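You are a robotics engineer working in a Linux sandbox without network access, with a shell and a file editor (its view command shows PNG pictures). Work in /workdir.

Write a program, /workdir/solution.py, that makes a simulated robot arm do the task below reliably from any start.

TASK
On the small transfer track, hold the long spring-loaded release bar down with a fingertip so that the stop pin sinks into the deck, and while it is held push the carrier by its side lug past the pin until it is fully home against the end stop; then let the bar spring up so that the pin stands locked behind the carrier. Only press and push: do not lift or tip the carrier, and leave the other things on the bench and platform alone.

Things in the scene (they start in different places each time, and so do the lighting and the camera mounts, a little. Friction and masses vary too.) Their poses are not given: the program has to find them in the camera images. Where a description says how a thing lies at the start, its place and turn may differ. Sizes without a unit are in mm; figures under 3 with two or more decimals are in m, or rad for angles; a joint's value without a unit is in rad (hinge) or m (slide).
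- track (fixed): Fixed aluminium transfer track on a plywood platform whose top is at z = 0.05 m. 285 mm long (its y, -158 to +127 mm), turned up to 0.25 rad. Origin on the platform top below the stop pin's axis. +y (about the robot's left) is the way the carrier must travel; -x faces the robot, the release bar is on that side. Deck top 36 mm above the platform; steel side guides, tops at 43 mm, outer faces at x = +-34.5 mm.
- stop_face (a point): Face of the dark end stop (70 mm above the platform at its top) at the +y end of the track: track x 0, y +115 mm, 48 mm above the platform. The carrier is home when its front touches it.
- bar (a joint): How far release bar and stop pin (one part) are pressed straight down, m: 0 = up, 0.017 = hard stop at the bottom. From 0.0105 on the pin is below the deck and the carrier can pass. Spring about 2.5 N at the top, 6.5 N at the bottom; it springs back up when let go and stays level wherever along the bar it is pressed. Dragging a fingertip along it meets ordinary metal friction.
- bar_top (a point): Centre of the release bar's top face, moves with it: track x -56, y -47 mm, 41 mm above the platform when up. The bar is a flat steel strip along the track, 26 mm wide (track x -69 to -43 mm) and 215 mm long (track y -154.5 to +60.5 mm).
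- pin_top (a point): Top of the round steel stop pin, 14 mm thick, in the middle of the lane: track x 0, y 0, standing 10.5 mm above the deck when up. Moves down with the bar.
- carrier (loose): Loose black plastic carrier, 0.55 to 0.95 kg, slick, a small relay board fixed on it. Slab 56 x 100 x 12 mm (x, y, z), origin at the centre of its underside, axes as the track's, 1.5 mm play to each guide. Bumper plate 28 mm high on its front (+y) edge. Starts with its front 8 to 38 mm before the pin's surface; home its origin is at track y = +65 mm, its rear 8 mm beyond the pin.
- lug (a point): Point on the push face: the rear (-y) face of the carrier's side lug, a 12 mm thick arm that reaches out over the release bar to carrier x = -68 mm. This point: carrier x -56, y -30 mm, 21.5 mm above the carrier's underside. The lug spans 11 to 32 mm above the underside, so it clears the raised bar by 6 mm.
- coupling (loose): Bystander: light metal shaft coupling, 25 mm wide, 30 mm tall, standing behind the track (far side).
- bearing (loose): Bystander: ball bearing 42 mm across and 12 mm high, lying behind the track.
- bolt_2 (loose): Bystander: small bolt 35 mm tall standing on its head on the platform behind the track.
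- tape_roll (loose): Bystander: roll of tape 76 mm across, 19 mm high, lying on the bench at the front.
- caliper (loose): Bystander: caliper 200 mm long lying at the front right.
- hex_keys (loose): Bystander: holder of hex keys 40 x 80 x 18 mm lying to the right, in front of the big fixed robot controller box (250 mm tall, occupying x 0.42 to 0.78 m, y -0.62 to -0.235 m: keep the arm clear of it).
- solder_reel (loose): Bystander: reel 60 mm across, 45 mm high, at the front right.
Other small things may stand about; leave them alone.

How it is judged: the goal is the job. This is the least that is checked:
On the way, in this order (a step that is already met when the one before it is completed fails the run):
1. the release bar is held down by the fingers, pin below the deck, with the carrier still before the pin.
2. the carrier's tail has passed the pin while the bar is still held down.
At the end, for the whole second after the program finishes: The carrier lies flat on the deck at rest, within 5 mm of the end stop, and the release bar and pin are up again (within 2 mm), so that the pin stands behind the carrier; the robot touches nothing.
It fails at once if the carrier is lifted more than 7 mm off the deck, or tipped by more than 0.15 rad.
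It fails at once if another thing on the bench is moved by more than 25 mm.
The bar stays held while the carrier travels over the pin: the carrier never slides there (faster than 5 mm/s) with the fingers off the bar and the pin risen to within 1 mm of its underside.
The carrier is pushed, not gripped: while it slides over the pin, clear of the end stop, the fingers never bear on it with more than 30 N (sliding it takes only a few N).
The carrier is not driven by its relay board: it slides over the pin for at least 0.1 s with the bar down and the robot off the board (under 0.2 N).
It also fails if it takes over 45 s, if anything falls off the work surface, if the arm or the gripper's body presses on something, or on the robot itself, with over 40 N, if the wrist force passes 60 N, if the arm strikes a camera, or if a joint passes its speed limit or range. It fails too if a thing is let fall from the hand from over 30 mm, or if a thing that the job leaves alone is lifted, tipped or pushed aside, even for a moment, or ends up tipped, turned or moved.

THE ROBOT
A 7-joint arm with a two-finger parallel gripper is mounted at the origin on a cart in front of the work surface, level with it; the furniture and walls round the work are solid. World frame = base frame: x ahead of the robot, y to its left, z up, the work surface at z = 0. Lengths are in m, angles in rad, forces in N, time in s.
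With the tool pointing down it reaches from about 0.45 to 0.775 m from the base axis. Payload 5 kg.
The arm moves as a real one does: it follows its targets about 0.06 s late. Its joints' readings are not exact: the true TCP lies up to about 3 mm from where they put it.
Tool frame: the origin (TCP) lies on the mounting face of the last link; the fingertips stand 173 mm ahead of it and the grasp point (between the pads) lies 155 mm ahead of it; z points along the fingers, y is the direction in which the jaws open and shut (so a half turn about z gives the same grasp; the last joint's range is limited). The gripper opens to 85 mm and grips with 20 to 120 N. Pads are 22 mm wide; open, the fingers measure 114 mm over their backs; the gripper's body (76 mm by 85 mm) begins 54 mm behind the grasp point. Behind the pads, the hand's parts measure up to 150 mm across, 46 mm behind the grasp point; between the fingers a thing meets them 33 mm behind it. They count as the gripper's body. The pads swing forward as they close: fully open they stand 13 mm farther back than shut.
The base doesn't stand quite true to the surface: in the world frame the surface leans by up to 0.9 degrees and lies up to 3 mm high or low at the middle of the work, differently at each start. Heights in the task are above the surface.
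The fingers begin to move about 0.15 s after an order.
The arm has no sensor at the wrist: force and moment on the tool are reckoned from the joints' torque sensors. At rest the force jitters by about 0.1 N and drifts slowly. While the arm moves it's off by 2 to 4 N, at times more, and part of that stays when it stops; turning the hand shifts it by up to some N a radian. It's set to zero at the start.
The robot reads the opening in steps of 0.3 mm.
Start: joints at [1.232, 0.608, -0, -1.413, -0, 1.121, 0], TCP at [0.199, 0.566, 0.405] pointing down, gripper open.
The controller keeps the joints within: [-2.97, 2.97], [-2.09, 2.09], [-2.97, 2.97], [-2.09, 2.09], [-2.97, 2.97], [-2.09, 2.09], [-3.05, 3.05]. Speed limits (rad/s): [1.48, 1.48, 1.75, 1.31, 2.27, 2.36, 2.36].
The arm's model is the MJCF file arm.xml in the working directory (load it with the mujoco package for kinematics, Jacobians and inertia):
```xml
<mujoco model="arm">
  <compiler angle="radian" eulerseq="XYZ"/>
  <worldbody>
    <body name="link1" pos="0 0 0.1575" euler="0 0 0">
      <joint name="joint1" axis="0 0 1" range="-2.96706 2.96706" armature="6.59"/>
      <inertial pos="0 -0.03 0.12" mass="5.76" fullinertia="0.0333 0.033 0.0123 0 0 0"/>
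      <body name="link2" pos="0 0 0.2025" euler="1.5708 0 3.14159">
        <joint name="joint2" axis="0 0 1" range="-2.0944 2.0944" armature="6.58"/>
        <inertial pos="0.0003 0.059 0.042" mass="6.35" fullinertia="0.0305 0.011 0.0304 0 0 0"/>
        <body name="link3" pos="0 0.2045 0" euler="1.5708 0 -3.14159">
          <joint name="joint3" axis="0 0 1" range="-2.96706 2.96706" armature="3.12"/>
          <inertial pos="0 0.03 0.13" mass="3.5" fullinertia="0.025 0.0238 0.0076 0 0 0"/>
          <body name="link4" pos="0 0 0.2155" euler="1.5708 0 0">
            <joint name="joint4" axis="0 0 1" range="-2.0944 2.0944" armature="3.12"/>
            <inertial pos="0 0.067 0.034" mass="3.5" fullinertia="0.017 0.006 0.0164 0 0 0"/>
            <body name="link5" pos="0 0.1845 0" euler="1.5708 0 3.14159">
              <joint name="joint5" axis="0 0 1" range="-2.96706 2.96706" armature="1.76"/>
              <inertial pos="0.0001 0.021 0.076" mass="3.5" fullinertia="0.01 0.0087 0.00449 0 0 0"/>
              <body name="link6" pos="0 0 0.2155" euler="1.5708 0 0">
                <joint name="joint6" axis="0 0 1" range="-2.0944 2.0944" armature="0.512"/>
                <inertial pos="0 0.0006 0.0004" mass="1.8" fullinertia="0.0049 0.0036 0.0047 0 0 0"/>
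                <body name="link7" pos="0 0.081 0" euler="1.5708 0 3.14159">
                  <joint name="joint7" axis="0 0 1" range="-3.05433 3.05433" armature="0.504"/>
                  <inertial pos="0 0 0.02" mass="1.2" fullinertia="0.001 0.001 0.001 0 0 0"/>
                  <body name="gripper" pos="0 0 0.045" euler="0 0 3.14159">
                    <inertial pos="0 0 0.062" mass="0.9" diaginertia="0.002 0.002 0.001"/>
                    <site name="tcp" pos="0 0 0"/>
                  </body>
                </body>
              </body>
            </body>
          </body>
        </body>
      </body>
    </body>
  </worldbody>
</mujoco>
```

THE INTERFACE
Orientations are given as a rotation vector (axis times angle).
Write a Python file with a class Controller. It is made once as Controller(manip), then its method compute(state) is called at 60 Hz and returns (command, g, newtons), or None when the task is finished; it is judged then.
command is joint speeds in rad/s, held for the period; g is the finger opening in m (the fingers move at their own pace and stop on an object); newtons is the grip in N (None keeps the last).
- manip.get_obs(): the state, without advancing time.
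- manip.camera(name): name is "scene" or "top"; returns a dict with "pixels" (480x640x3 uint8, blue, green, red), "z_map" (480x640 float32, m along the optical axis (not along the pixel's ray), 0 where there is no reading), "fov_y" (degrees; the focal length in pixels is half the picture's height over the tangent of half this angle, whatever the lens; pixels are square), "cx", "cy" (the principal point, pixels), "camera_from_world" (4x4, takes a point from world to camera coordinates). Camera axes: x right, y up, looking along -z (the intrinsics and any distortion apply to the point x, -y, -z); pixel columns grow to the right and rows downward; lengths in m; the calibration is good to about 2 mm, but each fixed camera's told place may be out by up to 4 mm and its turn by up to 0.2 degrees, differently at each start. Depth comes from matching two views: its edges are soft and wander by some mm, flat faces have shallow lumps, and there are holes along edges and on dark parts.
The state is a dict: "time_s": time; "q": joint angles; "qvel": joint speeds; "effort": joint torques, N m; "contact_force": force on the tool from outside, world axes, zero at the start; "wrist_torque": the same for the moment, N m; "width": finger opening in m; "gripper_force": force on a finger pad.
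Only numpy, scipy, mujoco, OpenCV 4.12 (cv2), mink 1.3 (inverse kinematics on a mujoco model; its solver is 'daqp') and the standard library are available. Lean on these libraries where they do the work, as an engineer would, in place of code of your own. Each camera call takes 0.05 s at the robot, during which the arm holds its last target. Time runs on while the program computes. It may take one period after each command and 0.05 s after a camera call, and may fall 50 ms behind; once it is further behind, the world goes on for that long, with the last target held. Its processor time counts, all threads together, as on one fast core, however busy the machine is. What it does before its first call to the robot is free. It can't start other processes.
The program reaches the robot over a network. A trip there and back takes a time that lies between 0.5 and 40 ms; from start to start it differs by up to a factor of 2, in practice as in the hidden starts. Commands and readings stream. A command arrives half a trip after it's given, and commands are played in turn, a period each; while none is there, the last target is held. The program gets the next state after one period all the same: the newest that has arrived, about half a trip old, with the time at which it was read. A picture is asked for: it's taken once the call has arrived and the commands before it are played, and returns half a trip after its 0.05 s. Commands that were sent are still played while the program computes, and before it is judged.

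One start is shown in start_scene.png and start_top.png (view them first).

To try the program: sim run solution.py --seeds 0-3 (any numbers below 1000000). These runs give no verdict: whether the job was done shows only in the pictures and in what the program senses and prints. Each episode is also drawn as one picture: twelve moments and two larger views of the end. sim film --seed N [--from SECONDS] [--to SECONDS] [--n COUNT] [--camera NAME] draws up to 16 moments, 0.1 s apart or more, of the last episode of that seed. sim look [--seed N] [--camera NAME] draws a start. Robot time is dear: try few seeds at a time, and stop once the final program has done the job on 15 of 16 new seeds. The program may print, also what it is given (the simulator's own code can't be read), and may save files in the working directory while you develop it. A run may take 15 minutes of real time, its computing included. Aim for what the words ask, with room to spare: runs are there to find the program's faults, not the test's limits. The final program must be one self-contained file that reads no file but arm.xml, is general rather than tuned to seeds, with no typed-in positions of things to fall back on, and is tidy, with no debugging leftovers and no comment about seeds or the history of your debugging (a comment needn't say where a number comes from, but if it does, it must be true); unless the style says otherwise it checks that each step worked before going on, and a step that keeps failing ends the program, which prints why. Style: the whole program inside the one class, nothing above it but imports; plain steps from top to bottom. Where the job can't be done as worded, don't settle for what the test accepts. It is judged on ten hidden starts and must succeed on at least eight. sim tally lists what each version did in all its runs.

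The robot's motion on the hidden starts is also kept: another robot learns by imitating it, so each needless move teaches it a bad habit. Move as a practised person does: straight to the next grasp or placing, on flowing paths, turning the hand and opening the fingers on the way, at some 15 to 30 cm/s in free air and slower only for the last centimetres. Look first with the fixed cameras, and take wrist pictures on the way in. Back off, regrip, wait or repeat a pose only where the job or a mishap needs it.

View /workdir/start_scene.png

View /workdir/start_top.png

```bash
cd /workdir; ls -la; sim --help; sim run --help; sim look --help; sim film --help; nproc; python --version
```

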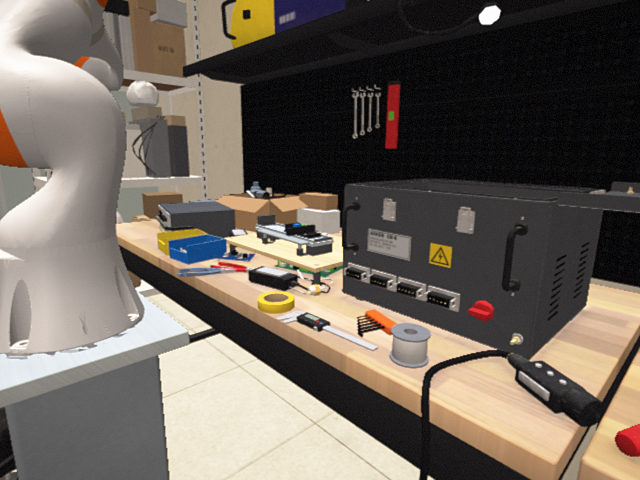

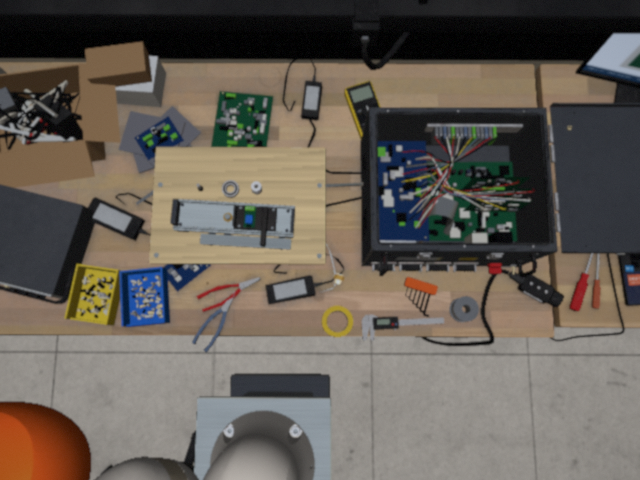

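```text
total 940
drwxr-xr-x  3 agent agent   4096 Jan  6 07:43 .
drwxr-xr-x 23 root  root    4096 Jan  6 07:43 ..
-rw-r--r--  1 agent agent   2242 Jan  1  1970 arm.xml
drwxr-xr-x  2 agent agent   4096 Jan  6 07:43 pics
-rw-r--r--  1 agent agent 524954 Jan  1  1970 start_scene.png
-rw-r--r--  1 agent agent 416683 Jan  1  1970 start_top.png
usage: sim [-h] {run,look,film,tally} ...

positional arguments:
  {run,look,film,tally}

options:
  -h, --help            show this help message and exit
usage: sim run [-h] [--seeds SEEDS] [--film] program

positional arguments:
  program

options:
  -h, --help     show this help message and exit
  --seeds SEEDS
  --film
usage: sim look [-h] [--seed SEED] [--camera CAMERA]

options:
  -h, --help       show this help message and exit
  --seed SEED
  --camera CAMERA
usage: sim film [-h] [--seed SEED] [--from START] [--to STOP] [--n N]
                [--camera CAMERA]

options:
  -h, --help       show this help message and exit
  --seed SEED
  --from START
  --to STOP
  --n N
  --camera CAMERA
4
Python 3.13.15
```

```bash
cd /workdir; mkdir -p data; cat > grab.py <<'E'
import numpy as np, pickle, time, glob
class Controller:
    def __init__(s, manip):
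        s.m=manip
    def compute(s, st):
        d={'top':[s.m.camera('top') for i in range(3)],'scene':[s.m.camera('scene')],'st':st}
        n=len(glob.glob('data/g*.pkl'))
        pickle.dump(d,open('data/g%d_%d.pkl'%(n,time.time_ns()%100000),'wb'))
        print(n,st)
        return None
E
sim run grab.py --seeds 0-5; ls data pics
```

```text
seed 0: ran (1.54 s)
  peaks (forces smoothed over 0.04 s; joint_speed as a share of its limit): {'wrist_N': 0.03, 'joint_speed': 0.0}
  printed:
    3 {'time_s': 0.0, 'q': array([ 1.23199835e+00,  6.07799200e-01,  3.16262701e-06, -1.41319899e+00,
           -2.27104509e-08,  1.12059488e+00,  3.12901818e-06]), 'qvel': array([-2.55994961e-03, -8.90461006e-04, -2.20842284e-03,  3.81503667e-05,
            1.38543435e-03,  2.89238194e-03,  3.96523995e-04]), 'effort': array([-2.06017562e-01, -5.85729693e+01, -5.24287747e-01,  2.38014793e+01,
           -6.30003544e-01,  1.64443880e-02,  1.56533016e-02]), 'contact_force': array([0., 0., 0.]), 'wrist_torque': array([-0.00448017, -0.00289794, -0.00673888]), 'gripper_force': 0.0, 'width': 0.085412}
seed 1: ran (1.54 s)
  peaks (forces smoothed over 0.04 s; joint_speed as a share of its limit): {'wrist_N': 0.03, 'joint_speed': 0.0}
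  printed:
    2 {'time_s': 0.0, 'q': array([ 1.23200028e+00,  6.07801049e-01,  4.35515973e-07, -1.41320095e+00,
            5.68702745e-07,  1.12060001e+00, -8.33145482e-07]), 'qvel': array([-2.10004285e-03,  4.40483386e-05,  2.45783157e-03,  2.16152261e-03,
            1.73047017e-03,  2.35164685e-03,  1.14380345e-03]), 'effort': array([-6.97266001e-01, -5.81060782e+01, -7.42607732e-01,  2.40020493e+01,
           -6.39744807e-01, -1.23142524e-02,  1.53627368e-02]), 'contact_force': array([0., 0., 0.]), 'wrist_torque': array([ 0.00665   , -0.01521489,  0.00450148]), 'gripper_force': 0.0, 'width': 0.085412}
seed 2: ran (1.53 s)
  peaks (forces smoothed over 0.04 s; joint_speed as a share of its limit): {'wrist_N': 0.04, 'joint_speed': 0.0}
  printed:
    1 {'time_s': 0.0, 'q': array([ 1.23200314e+00,  6.07800987e-01,  1.59886032e-06, -1.41319937e+00,
           -1.59029841e-06,  1.12060172e+00,  5.45240581e-07]), 'qvel': array([ 0.00145078,  0.00095755,  0.00196649, -0.00166252,  0.00106767,
            0.00056307,  0.00056395]), 'effort': array([-8.73382282e-02, -5.86694014e+01, -4.86257593e-01,  2.37596551e+01,
           -6.18937619e-01,  2.54356266e-02, -2.71892095e-03]), 'contact_force': array([0., 0., 0.]), 'wrist_torque': array([ 0.00167478,  0.00873743, -0.00475873]), 'gripper_force': 0.0, 'width': 0.085412}
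seed 3: ran (1.53 s)
  peaks (forces smoothed over 0.04 s; joint_speed as a share of its limit): {'wrist_N': 0.04, 'joint_speed': 0.0}
  printed:
    0 {'time_s': 0.0, 'q': array([ 1.23200120e+00,  6.07800817e-01, -4.28656759e-07, -1.41319937e+00,
            3.27212544e-06,  1.12059904e+00,  1.09468837e-06]), 'qvel': array([ 4.14898362e-05,  1.07459468e-03, -2.17240833e-04, -1.84115213e-03,
           -4.32106748e-05, -1.54619456e-03,  7.00490255e-05]), 'effort': array([ 7.21519584e-01, -5.86007637e+01, -9.90762563e-02,  2.37656417e+01,
           -5.86170158e-01,  3.09192935e-02,  1.89148406e-02]), 'contact_force': array([0., 0., 0.]), 'wrist_torque': array([-0.00442586, -0.00615275, -0.00940862]), 'gripper_force': 0.0, 'width': 0.085412}
seed 4: ran (1.54 s)
  peaks (forces smoothed over 0.04 s; joint_speed as a share of its limit): {'wrist_N': 0.04, 'joint_speed': 0.0}
  printed:
    5 {'time_s': 0.0, 'q': array([ 1.23200087e+00,  6.07801180e-01,  1.15721885e-06, -1.41319781e+00,
            8.96835852e-07,  1.12059901e+00, -3.24829312e-06]), 'qvel': array([-7.82507835e-04, -1.11732435e-03, -1.32805445e-03,  3.19932299e-04,
            9.56880073e-04, -1.29048812e-03,  3.82017408e-06]), 'effort': array([-4.59036463e-01, -5.81196131e+01, -6.52790650e-01,  2.39944965e+01,
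           -6.48352718e-01,  2.71046348e-03, -6.90546839e-03]), 'contact_force': array([0., 0., 0.]), 'wrist_torque': array([ 0.01747574, -0.0125518 ,  0.01876694]), 'gripper_force': 0.0, 'width': 0.085412}
seed 5: ran (1.54 s)
  peaks (forces smoothed over 0.04 s; joint_speed as a share of its limit): {'wrist_N': 0.03, 'joint_speed': 0.0}
  printed:
    4 {'time_s': 0.0, 'q': array([ 1.23200128e+00,  6.07799063e-01,  4.96884683e-07, -1.41320261e+00,
            1.37175206e-06,  1.12059637e+00, -3.83721609e-06]), 'qvel': array([-0.00122028, -0.00215124,  0.00083982,  0.00052126,  0.00115183,
           -0.0031416 , -0.00145052]), 'effort': array([-2.84294621e-01, -5.87354355e+01, -5.68601884e-01,  2.37164045e+01,
           -6.38755649e-01,  2.47101477e-02,  2.26076474e-02]), 'contact_force': array([0., 0., 0.]), 'wrist_torque': array([-0.0014769 ,  0.0039532 ,  0.00633701]), 'gripper_force': 0.0, 'width': 0.085412}
6 run
data:
g0_77656.pkl
g1_28174.pkl
g2_11693.pkl
g3_73867.pkl
g4_56858.pkl
g5_8744.pkl

pics:
```

```bash
cd /workdir; cat > viz.py <<'E'
import numpy as np,pickle,glob,cv2
np.set_printoptions(precision=4,suppress=True)
rows=[]
for f in sorted(glob.glob('data/g*.pkl')):
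    d=pickle.load(open(f,'rb')); c=d['top'][0]
    T=np.linalg.inv(c['camera_from_world'])
    print(f,c.keys(),c['fov_y'],c['cx'],c['cy'],T[:3,3],T[:3,2], np.linalg.inv(d['scene'][0]['camera_from_world'])[:3,3],d['scene'][0]['fov_y'])
    fo=240/np.tan(np.radians(c['fov_y'])/2)
    v,u=np.mgrid[:480,:640]; z=c['z_map']
    P=np.stack([(u-c['cx'])/fo*z,-(v-c['cy'])/fo*z,-z],-1)@T[:3,:3].T+T[:3,3]
    h=P[...,2]
    hv=cv2.applyColorMap(np.clip((h-0.04)/0.09*255,0,255).astype(np.uint8),cv2.COLORMAP_TURBO); hv[z==0]=0
    s=np.s_[160:280,140:340]
    rows.append(np.hstack([cv2.resize(c['pixels'][s],None,fx=4,fy=4,interpolation=cv2.INTER_CUBIC),cv2.resize(hv[s],None,fx=4,fy=4,interpolation=cv2.INTER_NEAREST)]))
    print(np.std((d['top'][0]['z_map']-d['top'][1]['z_map'])[(d['top'][1]['z_map']>0)&(z>0)]))
cv2.imwrite('a.png',np.vstack(rows[:3]));cv2.imwrite('b.png',np.vstack(rows[3:]))
E
python viz.py
```

View /workdir/a.png

View /workdir/b.png

```text
data/g0_77656.pkl dict_keys(['pixels', 'z_map', 'fov_y', 'cx', 'cy', 'camera_from_world']) 46.13088523773199 310.7919325360102 236.89414854625068 [ 0.2647 -0.1228  1.3949] [-0.1815 -0.008   0.9834] [-0.1093 -0.7723  0.3119] 64.02579884715551
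0.007348654
data/g1_28174.pkl dict_keys(['pixels', 'z_map', 'fov_y', 'cx', 'cy', 'camera_from_world']) 46.13088523773199 310.7919325360102 236.89414854625068 [ 0.2663 -0.1309  1.4042] [-0.1811 -0.0125  0.9834] [-0.1144 -0.7854  0.313 ] 64.02579884715551
0.007130487
data/g2_11693.pkl dict_keys(['pixels', 'z_map', 'fov_y', 'cx', 'cy', 'camera_from_world']) 46.13088523773199 310.7919325360102 236.89414854625068 [ 0.3027 -0.1085  1.3815] [-0.1475  0.0088  0.989 ] [-0.0902 -0.7622  0.3242] 64.02579884715551
0.0071035987
data/g3_73867.pkl dict_keys(['pixels', 'z_map', 'fov_y', 'cx', 'cy', 'camera_from_world']) 46.13088523773199 310.7919325360102 236.89414854625068 [ 0.2836 -0.1098  1.3846] [-0.1838 -0.0064  0.9829] [-0.1094 -0.7828  0.3089] 64.02579884715551
0.0068300087
data/g4_56858.pkl dict_keys(['pixels', 'z_map', 'fov_y', 'cx', 'cy', 'camera_from_world']) 46.13088523773199 310.7919325360102 236.89414854625068 [ 0.2601 -0.1284  1.4062] [-0.192  -0.0085  0.9814] [-0.1053 -0.7574  0.306 ] 64.02579884715551
0.0072646798
data/g5_8744.pkl dict_keys(['pixels', 'z_map', 'fov_y', 'cx', 'cy', 'camera_from_world']) 46.13088523773199 310.7919325360102 236.89414854625068 [ 0.2991 -0.1065  1.3812] [-0.1783  0.0107  0.9839] [-0.0954 -0.7579  0.3459] 64.02579884715551
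0.00718025
```

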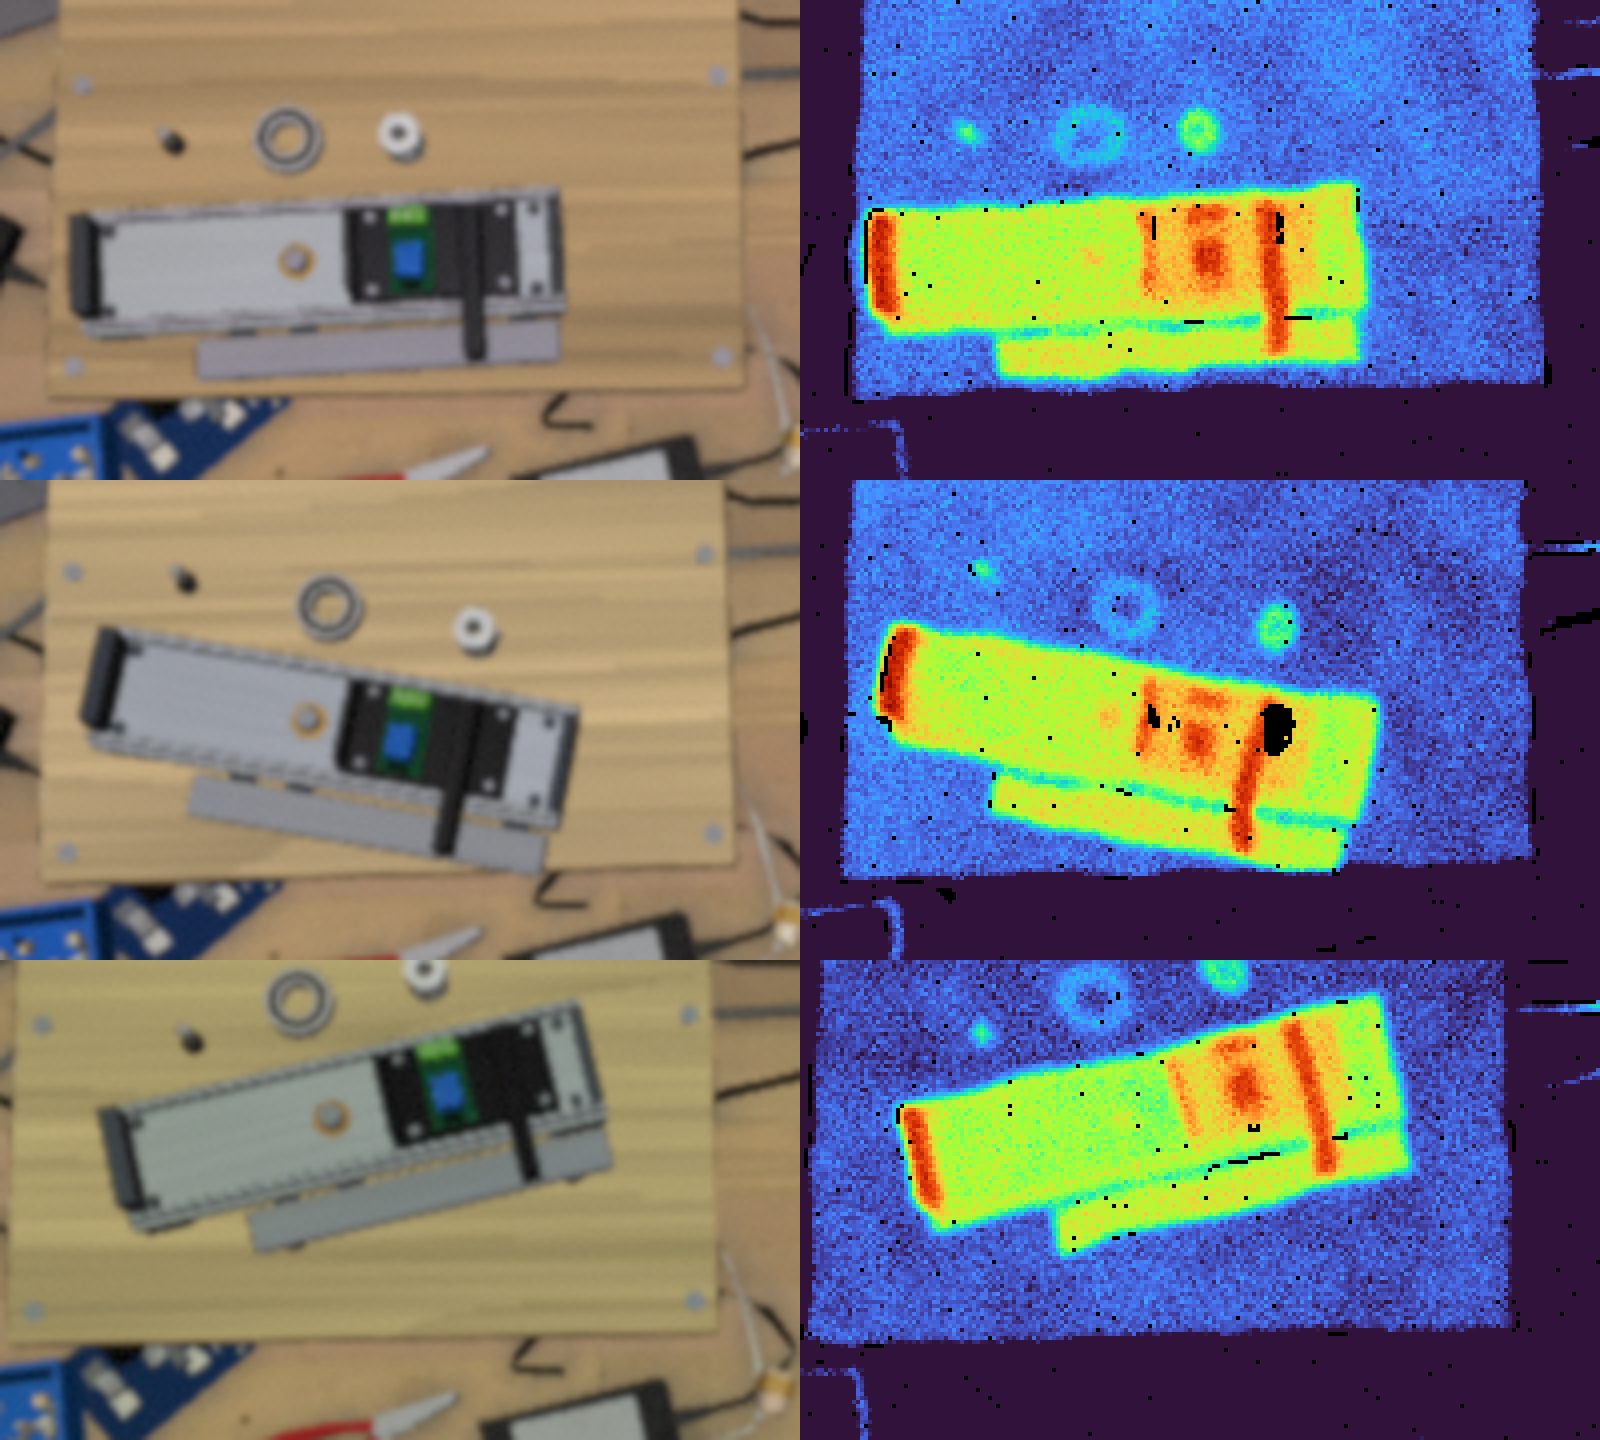

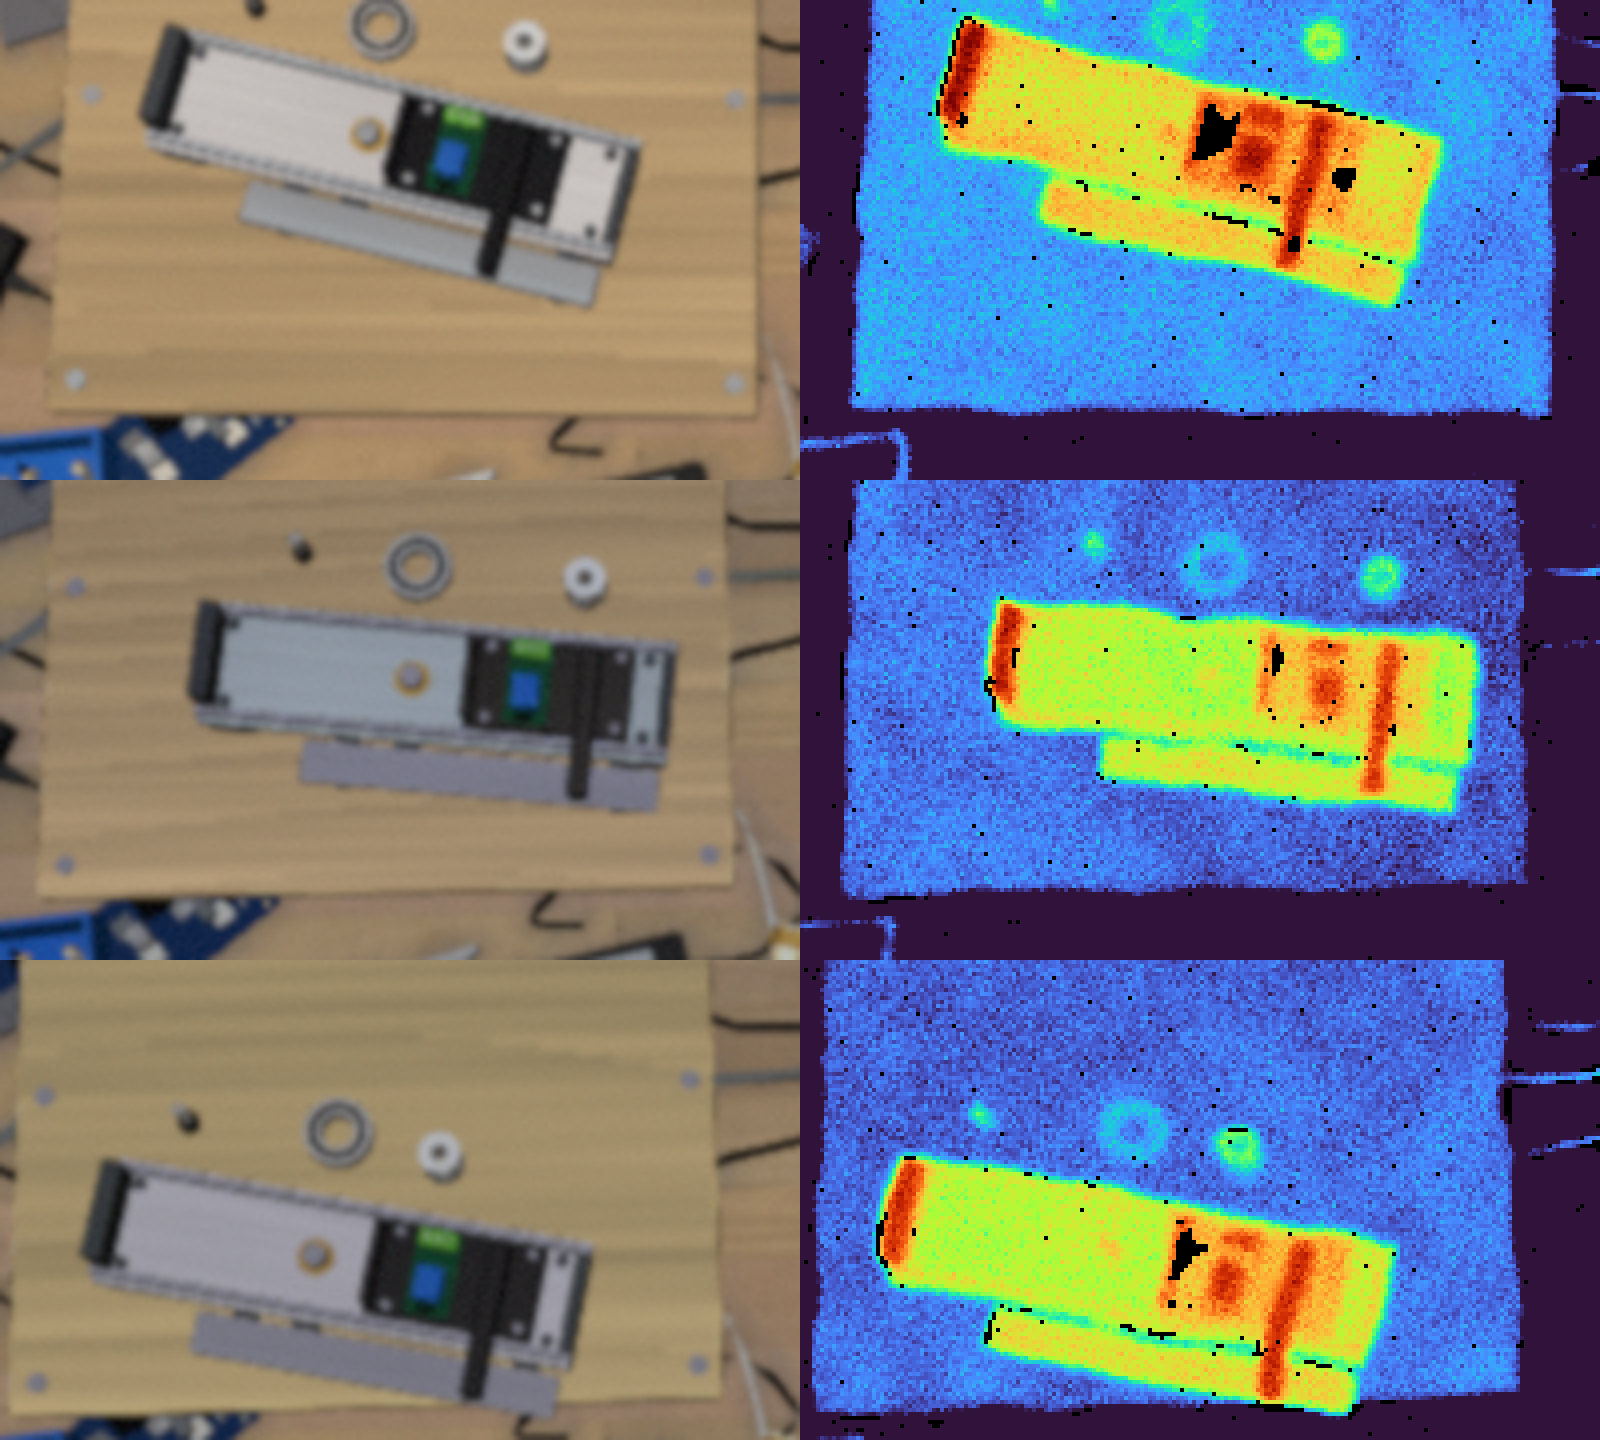

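```bash
cd /workdir; cat > solution.py <<'E'
import cv2
import mink
import mujoco
import numpy as np
from scipy.ndimage import gaussian_filter1d, map_coordinates
from scipy.optimize import least_squares
from scipy.spatial.transform import Rotation
from scipy.special import expit


class Controller:
    """Presses the release bar with the shut fingertips just behind the carrier's lug,
    slides along the bar until the carrier is home, and lifts off.

    Track coordinates (m): origin on the platform below the pin, y along the lane, z up.
    """

    DT = 1 / 60
    FINGER_LENGTH = 0.173
    FINGER_HALF_WIDTH = 0.011

    PLATFORM_Z = 0.05
    BAR_X, BAR_TOP, BAR_STROKE = -0.056, 0.041, 0.017
    LUG_TOP, LUG_THICKNESS = 0.068, 0.012
    LUG_START = (-0.125, -0.095)   # range of the push face's y at the start
    LUG_HOME = 0.035               # the push face's y with the carrier home

    def __init__(self, manip):
        self.manip = manip

    # ------------------------------------------------------------------ vision

    @staticmethod
    def focal(shot):
        return shot["z_map"].shape[0] / 2 / np.tan(np.radians(shot["fov_y"]) / 2)

    def cloud(self, shot):
        """World points of all pixels that have a depth."""
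        v, u = np.nonzero(shot["z_map"])
        z = shot["z_map"][v, u]
        f = self.focal(shot)
        points = np.column_stack([(u - shot["cx"]) / f * z, (shot["cy"] - v) / f * z, -z])
        pose = np.linalg.inv(shot["camera_from_world"])
        return points @ pose[:3, :3].T + pose[:3, 3]

    def brightness(self, shot, points):
        """Grey level of the picture at world points (any leading shape)."""
        view = shot["camera_from_world"]
        p = points @ view[:3, :3].T + view[:3, 3]
        scale = self.focal(shot) / -p[..., 2]
        pixel = [shot["cy"] - p[..., 1] * scale, shot["cx"] + p[..., 0] * scale]
        grey = cv2.cvtColor(shot["pixels"], cv2.COLOR_BGR2GRAY).astype(float)
        return map_coordinates(grey, pixel, order=1)

    def fit_platform(self, points):
        """Plane z = a x + b y + c of the platform; the wider bench top steadies its lean."""
        points = points[::5]
        rows = np.column_stack([points[:, :2], np.ones(len(points))])
        plane = np.zeros(3)
        for band in (0.016, 0.012, 0.009, 0.008, 0.008):
            height = points[:, 2] - rows @ plane
            level = np.where(height > self.PLATFORM_Z / 2, self.PLATFORM_Z, 0.0)
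            flat = np.abs(height - level) < band
            plane = np.linalg.lstsq(rows[flat], (points[:, 2] - level)[flat], rcond=None)[0]
        return plane + [0, 0, self.PLATFORM_Z]

    def track_relief(self, x, y, lug_y):
        """Height of track and carrier above the platform, with edges as soft as the camera's."""
        def box(x0, x1, y0, y1):
            soft = 0.0015
            return (expit((x - x0) / soft) * expit((x1 - x) / soft)
                    * expit((y - y0) / soft) * expit((y1 - y) / soft))

        height = np.zeros_like(x)
        for top, outline in (
                (0.043, (-0.0345, 0.0345, -0.158, 0.127)),                        # guides
                (0.036, (-0.0295, 0.0295, -0.170, 0.115)),                        # deck
                (0.0, (-0.0345, 0.0345, -0.2, -0.158)),
                (self.BAR_TOP, (-0.069, -0.043, -0.1545, 0.0605)),                # bar
                (0.070, (-0.0295, 0.0295, 0.115, 0.127)),                         # end stop
                (0.050, (-0.028, 0.028, lug_y - 0.020, lug_y + 0.080)),           # carrier
                (self.LUG_TOP, (-0.068, 0.028, lug_y, lug_y + self.LUG_THICKNESS))):
            height += (top - height) * box(*outline)
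        return height

    def find_track(self, shot):
        """Origin and axes of the track in the world, and the rms misfit of its relief."""
        points = self.cloud(shot)
        points = points[(points[:, 0] > 0.3) & (points[:, 0] < 0.95) & (np.abs(points[:, 1]) < 0.7)]
        plane = self.fit_platform(points)
        height = points[:, 2] - points[:, :2] @ plane[:2] - plane[2]
        xy = points[:, :2]

        # Coarse: slide the relief over a height map at each possible turn.
        cell = 0.004
        corner = xy.min(axis=0)
        index = tuple(np.round((xy - corner) / cell).astype(int).T)
        total = np.zeros((index[0].max() + 1, index[1].max() + 1), np.float32)
        count = np.zeros_like(total)
        np.add.at(total, index, np.clip(height, 0, 0.1))
        np.add.at(count, index, 1)
        relief = cv2.blur(total, (3, 3)) / np.maximum(cv2.blur(count, (3, 3)), 1e-3)
        half = np.array([28, 48])
        grid = np.stack(np.mgrid[-half[0]:half[0] + 1, -half[1]:half[1] + 1], -1) * cell

        def local(offsets, yaw):
            c, s = np.cos(yaw), np.sin(yaw)
            return c * offsets[..., 0] + s * offsets[..., 1], c * offsets[..., 1] - s * offsets[..., 0]

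        lug_y = np.mean(self.LUG_START)
        matches = []
        for yaw in np.linspace(-0.32, 0.32, 17):
            template = self.track_relief(*local(grid, yaw), lug_y).astype(np.float32)
            _, score, _, (col, row) = cv2.minMaxLoc(
                cv2.matchTemplate(relief, template, cv2.TM_CCOEFF_NORMED))
            matches.append((score, *(corner + (half + [row, col]) * cell), yaw))
        guess = np.array([*max(matches)[1:], lug_y, 0.0])

        # Fine: fit place, turn, carrier position and height offset to the depth points.
        x, y = local(xy - guess[:2], guess[2])
        near = (x > -0.085) & (x < 0.05) & (y > -0.175) & (y < 0.145) & (height > -0.015)
        xy, height = xy[near], height[near]
        fit = least_squares(
            lambda p: self.track_relief(*local(xy - p[:2], p[2]), p[3]) + p[4] - height,
            guess, loss="soft_l1", f_scale=0.005, x_scale=[1, 1, 10, 1, 1], max_nfev=15)
        place, yaw, lift = fit.x[:2], fit.x[2], fit.x[4]

        up = np.array([-plane[0], -plane[1], 1.0])
        up /= np.linalg.norm(up)
        along = np.cross(up, [np.cos(yaw), np.sin(yaw), 0.0])
        along /= np.linalg.norm(along)
        origin = np.array([*place, place @ plane[:2] + plane[2] + lift])
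        self.dbg = fit.x, max(matches)[0], plane
        return origin, np.column_stack([np.cross(along, up), along, up]), np.sqrt(np.mean(fit.fun ** 2))

    def find_lug(self, shot, y_from, y_to):
        """Track y of the lug's push face, seen as a dark stripe across the bar, and its contrast."""
        step = 0.0005
        ys = np.arange(y_from - 0.02, y_to + 0.03, step)
        x, y = np.meshgrid(np.linspace(-0.062, -0.048, 8), ys)
        points = np.stack([x, y, np.full_like(x, self.LUG_TOP)], -1)
        profile = self.brightness(shot, self.origin + points @ self.axes.T).mean(axis=1)
        smooth = gaussian_filter1d(profile, self.LUG_THICKNESS / 3 / step)
        middle = ys[np.argmin(smooth)]
        return middle - self.LUG_THICKNESS / 2, 1 - profile.min() / np.median(profile)
E
cat > t.py <<'E'
import numpy as np,pickle,glob,cv2,time
from solution import Controller
np.set_printoptions(precision=4,suppress=True,linewidth=200)
c=Controller(None);ims=[]
for f in sorted(glob.glob('data/g*.pkl')):
    d=pickle.load(open(f,'rb'))
    for s in d['top']:
        t=time.process_time()
        c.origin,c.axes,r=c.find_track(s)
        print(f,c.origin,round(r,4),*c.dbg,np.array(c.find_lug(s,*c.LUG_START)),round(time.process_time()-t,2))
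    row=[]
    for s in (s,d['scene'][0]):
        x,y=np.meshgrid(np.arange(.06,-.09,-.0005),np.arange(.15,-.18,-.0005),indexing='ij')
        im=c.brightness(s,c.origin+np.stack([x,y,0*x+.041],-1)@c.axes.T)
        im=cv2.cvtColor(im.astype(np.uint8),cv2.COLOR_GRAY2BGR)
        px=lambda x,y:(int((.15-y)/.0005),int((.06-x)/.0005))
        cv2.rectangle(im,px(-.069,-.1545),px(-.043,.0605),(0,0,255));cv2.circle(im,px(0,0),14,(0,0,255));cv2.rectangle(im,px(-.0345,-.158),px(.0345,.127),(0,255,0))
        row.append(im)
    ims.append(np.hstack(row))
cv2.imwrite('a.png',np.vstack(ims))
E
python t.py
```

View /workdir/a.png

```text
data/g0_77656.pkl [0.5404 0.119  0.0529] 0.0092 [ 0.5404  0.119   0.0584 -0.1127  0.0006] 0.9421018362045288 [0.0129 0.0018 0.0451] [-0.113   0.6081] 0.52
data/g0_77656.pkl [0.5405 0.1206 0.0527] 0.0089 [ 0.5405  0.1206  0.0511 -0.1138  0.0006] 0.9455306529998779 [0.0131 0.0019 0.0448] [-0.115   0.6162] 0.5
data/g0_77656.pkl [0.5399 0.119  0.0527] 0.0091 [ 0.5399  0.119   0.0574 -0.1118  0.0005] 0.9444835186004639 [0.0131 0.0017 0.0449] [-0.113   0.6074] 0.49
data/g1_28174.pkl [0.5601 0.1117 0.0529] 0.0085 [ 0.5601  0.1117 -0.2052 -0.1012  0.001 ] 0.9415152072906494 [0.0036 0.012  0.0484] [-0.1075  0.7803] 0.47
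data/g1_28174.pkl [0.5595 0.1114 0.0523] 0.0081 [ 0.5595  0.1114 -0.2047 -0.1028  0.0005] 0.94577956199646 [0.0039 0.0124 0.0483] [-0.107   0.7871] 0.47
data/g1_28174.pkl [0.5603 0.112  0.0529] 0.0084 [ 0.5603  0.112  -0.1934 -0.1031  0.001 ] 0.9471262693405151 [0.0031 0.0123 0.0488] [-0.107   0.7774] 0.49
data/g2_11693.pkl [0.5916 0.0864 0.0495] 0.0089 [ 0.5916  0.0864  0.2378 -0.1113  0.0006] 0.9501219391822815 [-0.0146  0.0013  0.0575] [-0.1115  0.7827] 0.48
data/g2_11693.pkl [0.5915 0.0863 0.0495] 0.0087 [ 0.5915  0.0863  0.2281 -0.1127  0.0006] 0.9493218064308167 [-0.0143  0.0014  0.0572] [-0.112   0.7872] 0.5
data/g2_11693.pkl [0.592  0.0861 0.0494] 0.009 [ 0.592   0.0861  0.2345 -0.1115  0.0006] 0.9487195611000061 [-0.0143  0.0014  0.0571] [-0.1115  0.7842] 0.53
data/g3_73867.pkl [0.6319 0.0868 0.0586] 0.0078 [ 0.6319  0.0868 -0.2151 -0.0955 -0.0002] 0.4931229054927826 [0.0007 0.0086 0.0576] [-0.0985  0.7998] 0.54
data/g3_73867.pkl [0.6318 0.087  0.0584] 0.0077 [ 0.6318  0.087  -0.2189 -0.0958 -0.0003] 0.49255120754241943 [-0.0003  0.0085  0.0582] [-0.099   0.7995] 0.54
data/g3_73867.pkl [0.631  0.0855 0.0587] 0.0081 [ 0.631   0.0855 -0.2156 -0.095   0.0001] 0.5000423192977905 [-0.0005  0.0088  0.0581] [-0.0975  0.7989] 0.55
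data/g4_56858.pkl [0.5922 0.0464 0.052 ] 0.0096 [ 0.5922  0.0464 -0.0991 -0.1111  0.0003] 0.9417654871940613 [0.0007 0.0133 0.0507] [-0.1135  0.6369] 0.51
data/g4_56858.pkl [0.5928 0.0481 0.0521] 0.0088 [ 0.5928  0.0481 -0.0983 -0.1146  0.0004] 0.940130889415741 [0.0009 0.0131 0.0505] [-0.1155  0.6373] 0.52
data/g4_56858.pkl [0.5928 0.0487 0.0519] 0.0091 [ 0.5928  0.0487 -0.0937 -0.1143  0.0003] 0.9442769885063171 [0.0001 0.013  0.0509] [-0.1155  0.6382] 0.52
data/g5_8744.pkl [0.5491 0.096  0.0537] 0.0083 [ 0.5491  0.096  -0.2133 -0.1135  0.0008] 0.9436577558517456 [-0.0097 -0.0014  0.0585] [-0.1175  0.7233] 0.53
data/g5_8744.pkl [0.5493 0.0963 0.0536] 0.0076 [ 0.5493  0.0963 -0.2117 -0.1152  0.0005] 0.9461876153945923 [-0.01   -0.0011  0.0587] [-0.1175  0.7221] 0.52
data/g5_8744.pkl [0.5493 0.0954 0.0538] 0.0082 [ 0.5493  0.0954 -0.2123 -0.113   0.0007] 0.9502744674682617 [-0.0095 -0.0012  0.0584] [-0.1165  0.7122] 0.51
```

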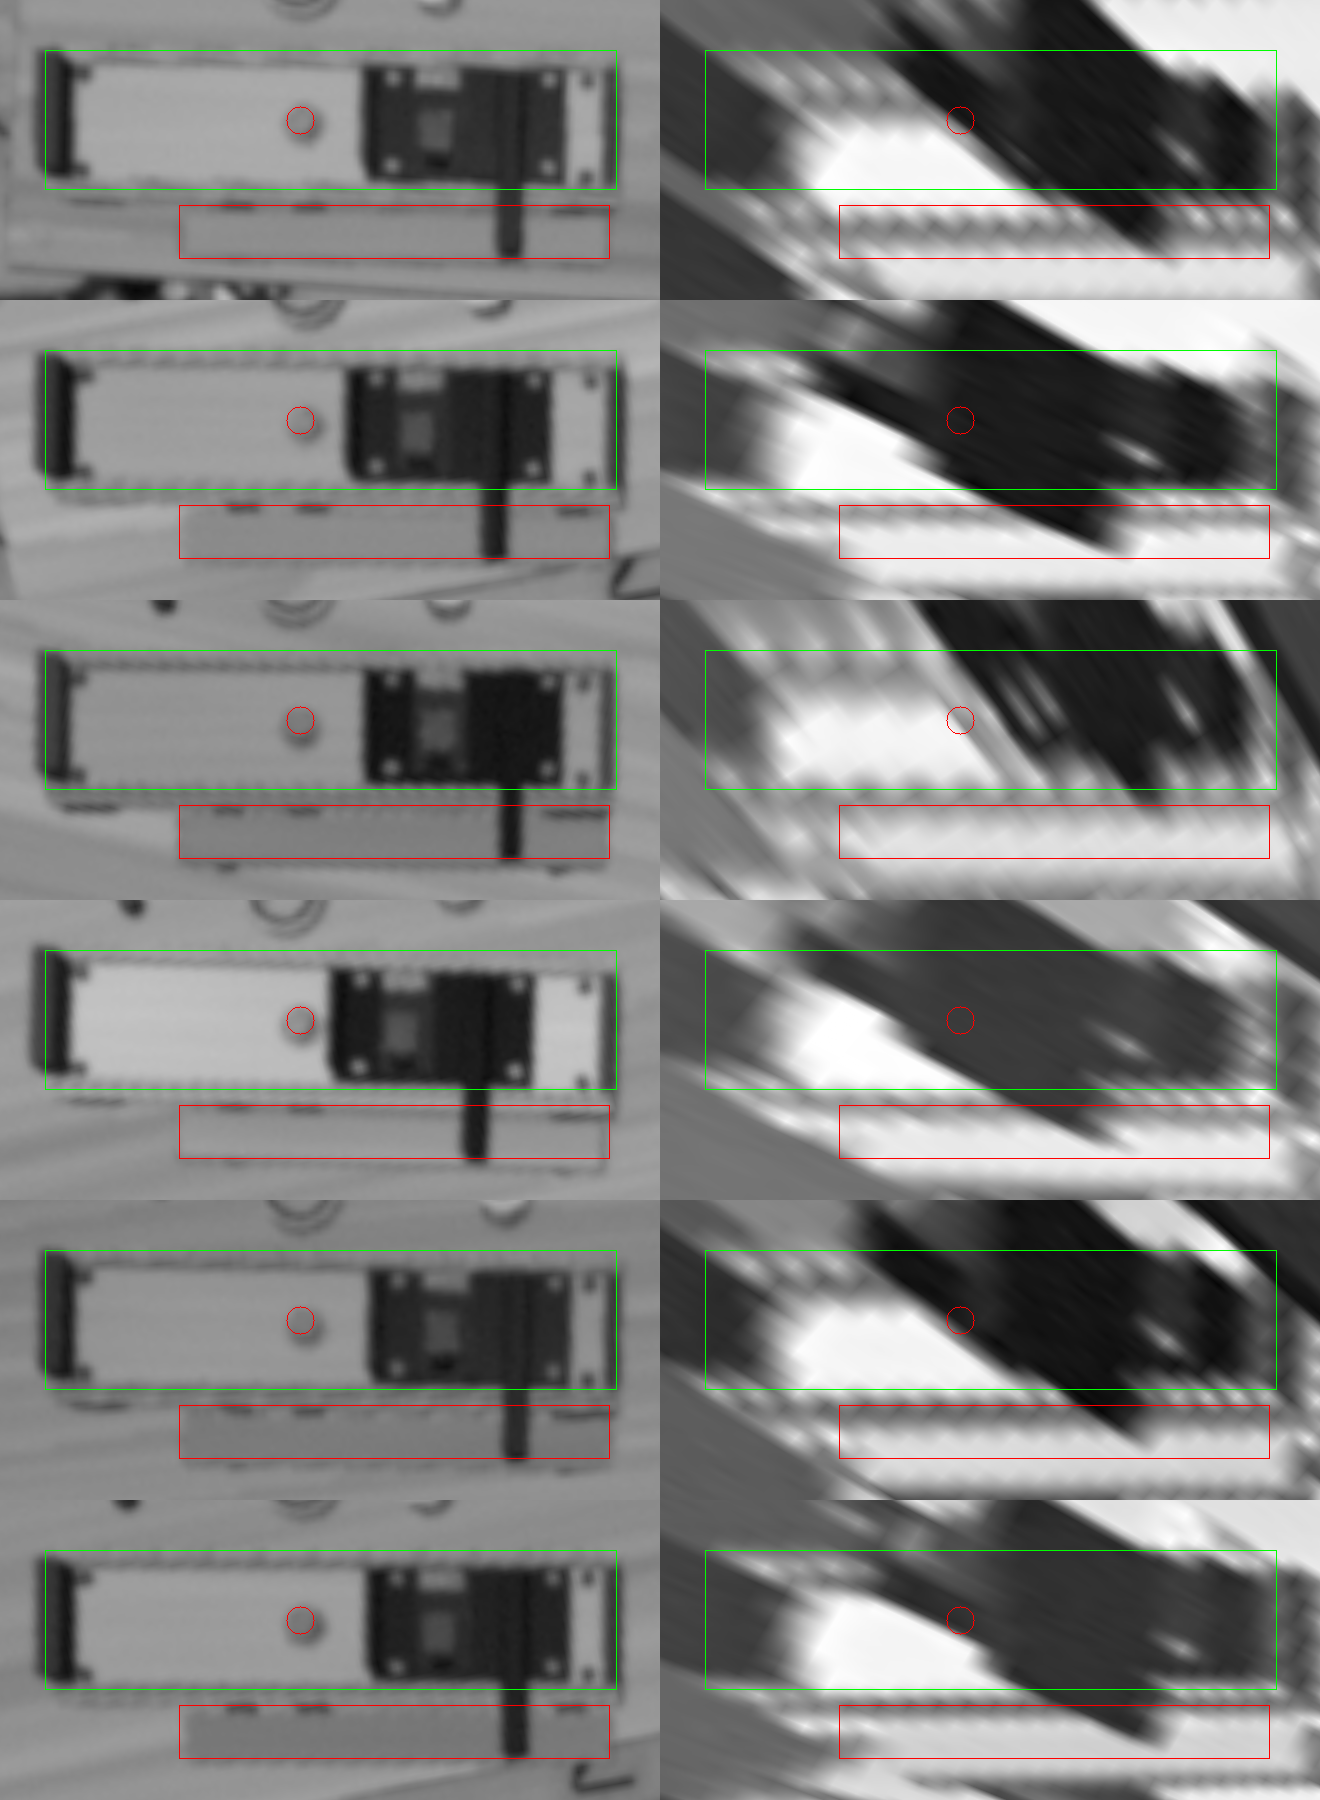

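```bash
cd /workdir; cat > t2.py <<'E'
import numpy as np,pickle,glob,cv2,time
from solution import Controller
c=Controller(None);tot=np.zeros((100,190));cnt=tot.copy();ims=[]
for f in sorted(glob.glob('data/g*.pkl')):
    d=pickle.load(open(f,'rb'))
    for s in d['top']:
        o,A,r=c.find_track(s); P=(c.cloud(s)-o)@A
        i=np.round((0.08-P[:,0])/.002).astype(int);j=np.round((0.18-P[:,1])/.002).astype(int)
        k=(i>=0)&(i<100)&(j>=0)&(j<190)
        np.add.at(tot,(i[k],j[k]),P[k,2]);np.add.at(cnt,(i[k],j[k]),1)
    T=np.linalg.inv(s['camera_from_world']);fo=c.focal(s)
    v,u=np.mgrid[:480,:640]; z=s['z_map']
    h=(np.stack([(u-s['cx'])/fo*z,-(v-s['cy'])/fo*z,-z],-1)@T[:3,:3].T+T[:3,3])[...,2]
    hv=cv2.applyColorMap(np.clip((h+0.02)/0.2*255,0,255).astype(np.uint8),cv2.COLORMAP_TURBO); hv[z==0]=0
    ims.append(hv[:360])
m=tot/np.maximum(cnt,1)
x,y=np.meshgrid(.08-np.arange(100)*.002,.18-np.arange(190)*.002,indexing='ij')
col=lambda h:cv2.resize(cv2.applyColorMap(np.clip((h+.01)/.09*255,0,255).astype(np.uint8),cv2.COLORMAP_TURBO),(640,336),interpolation=0)
cv2.imwrite('a.png',np.vstack([np.hstack([col(m),col(c.track_relief(x,y,-.11))])]+[np.hstack(ims[i:i+2]) for i in (0,2,4)]))
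np.set_printoptions(precision=0,suppress=True,linewidth=200)
print(np.c_[x[:,0],m[:,65:85].mean(1)][15:85].T*1000)
E
python t2.py
```

View /workdir/a.png

```text
[[ 50.  48.  46.  44.  42.  40.  38.  36.  34.  32.  30.  28.  26.  24.  22.  20.  18.  16.  14.  12.  10.   8.   6.   4.   2.   0.  -2.  -4.  -6.  -8. -10. -12. -14. -16. -18. -20. -22. -24. -26.
  -28. -30. -32. -34. -36. -38. -40. -42. -44. -46. -48. -50. -52. -54. -56. -58. -60. -62. -64. -66. -68. -70. -72. -74. -76. -78. -80. -82. -84. -86. -88.]
 [  1.   2.   6.  10.  15.  19.  25.  28.  33.  35.  36.  37.  36.  35.  35.  35.  34.  35.  35.  34.  35.  35.  35.  35.  35.  35.  35.  35.  35.  35.  35.  35.  35.  35.  35.  35.  35.  35.  36.
   36.  37.  38.  36.  33.  27.  23.  24.  29.  32.  36.  38.  39.  39.  40.  39.  39.  39.  37.  27.  17.   4.  -5. -11.  -9. -10.  -9. -10. -10.  -9. -10.]]
```

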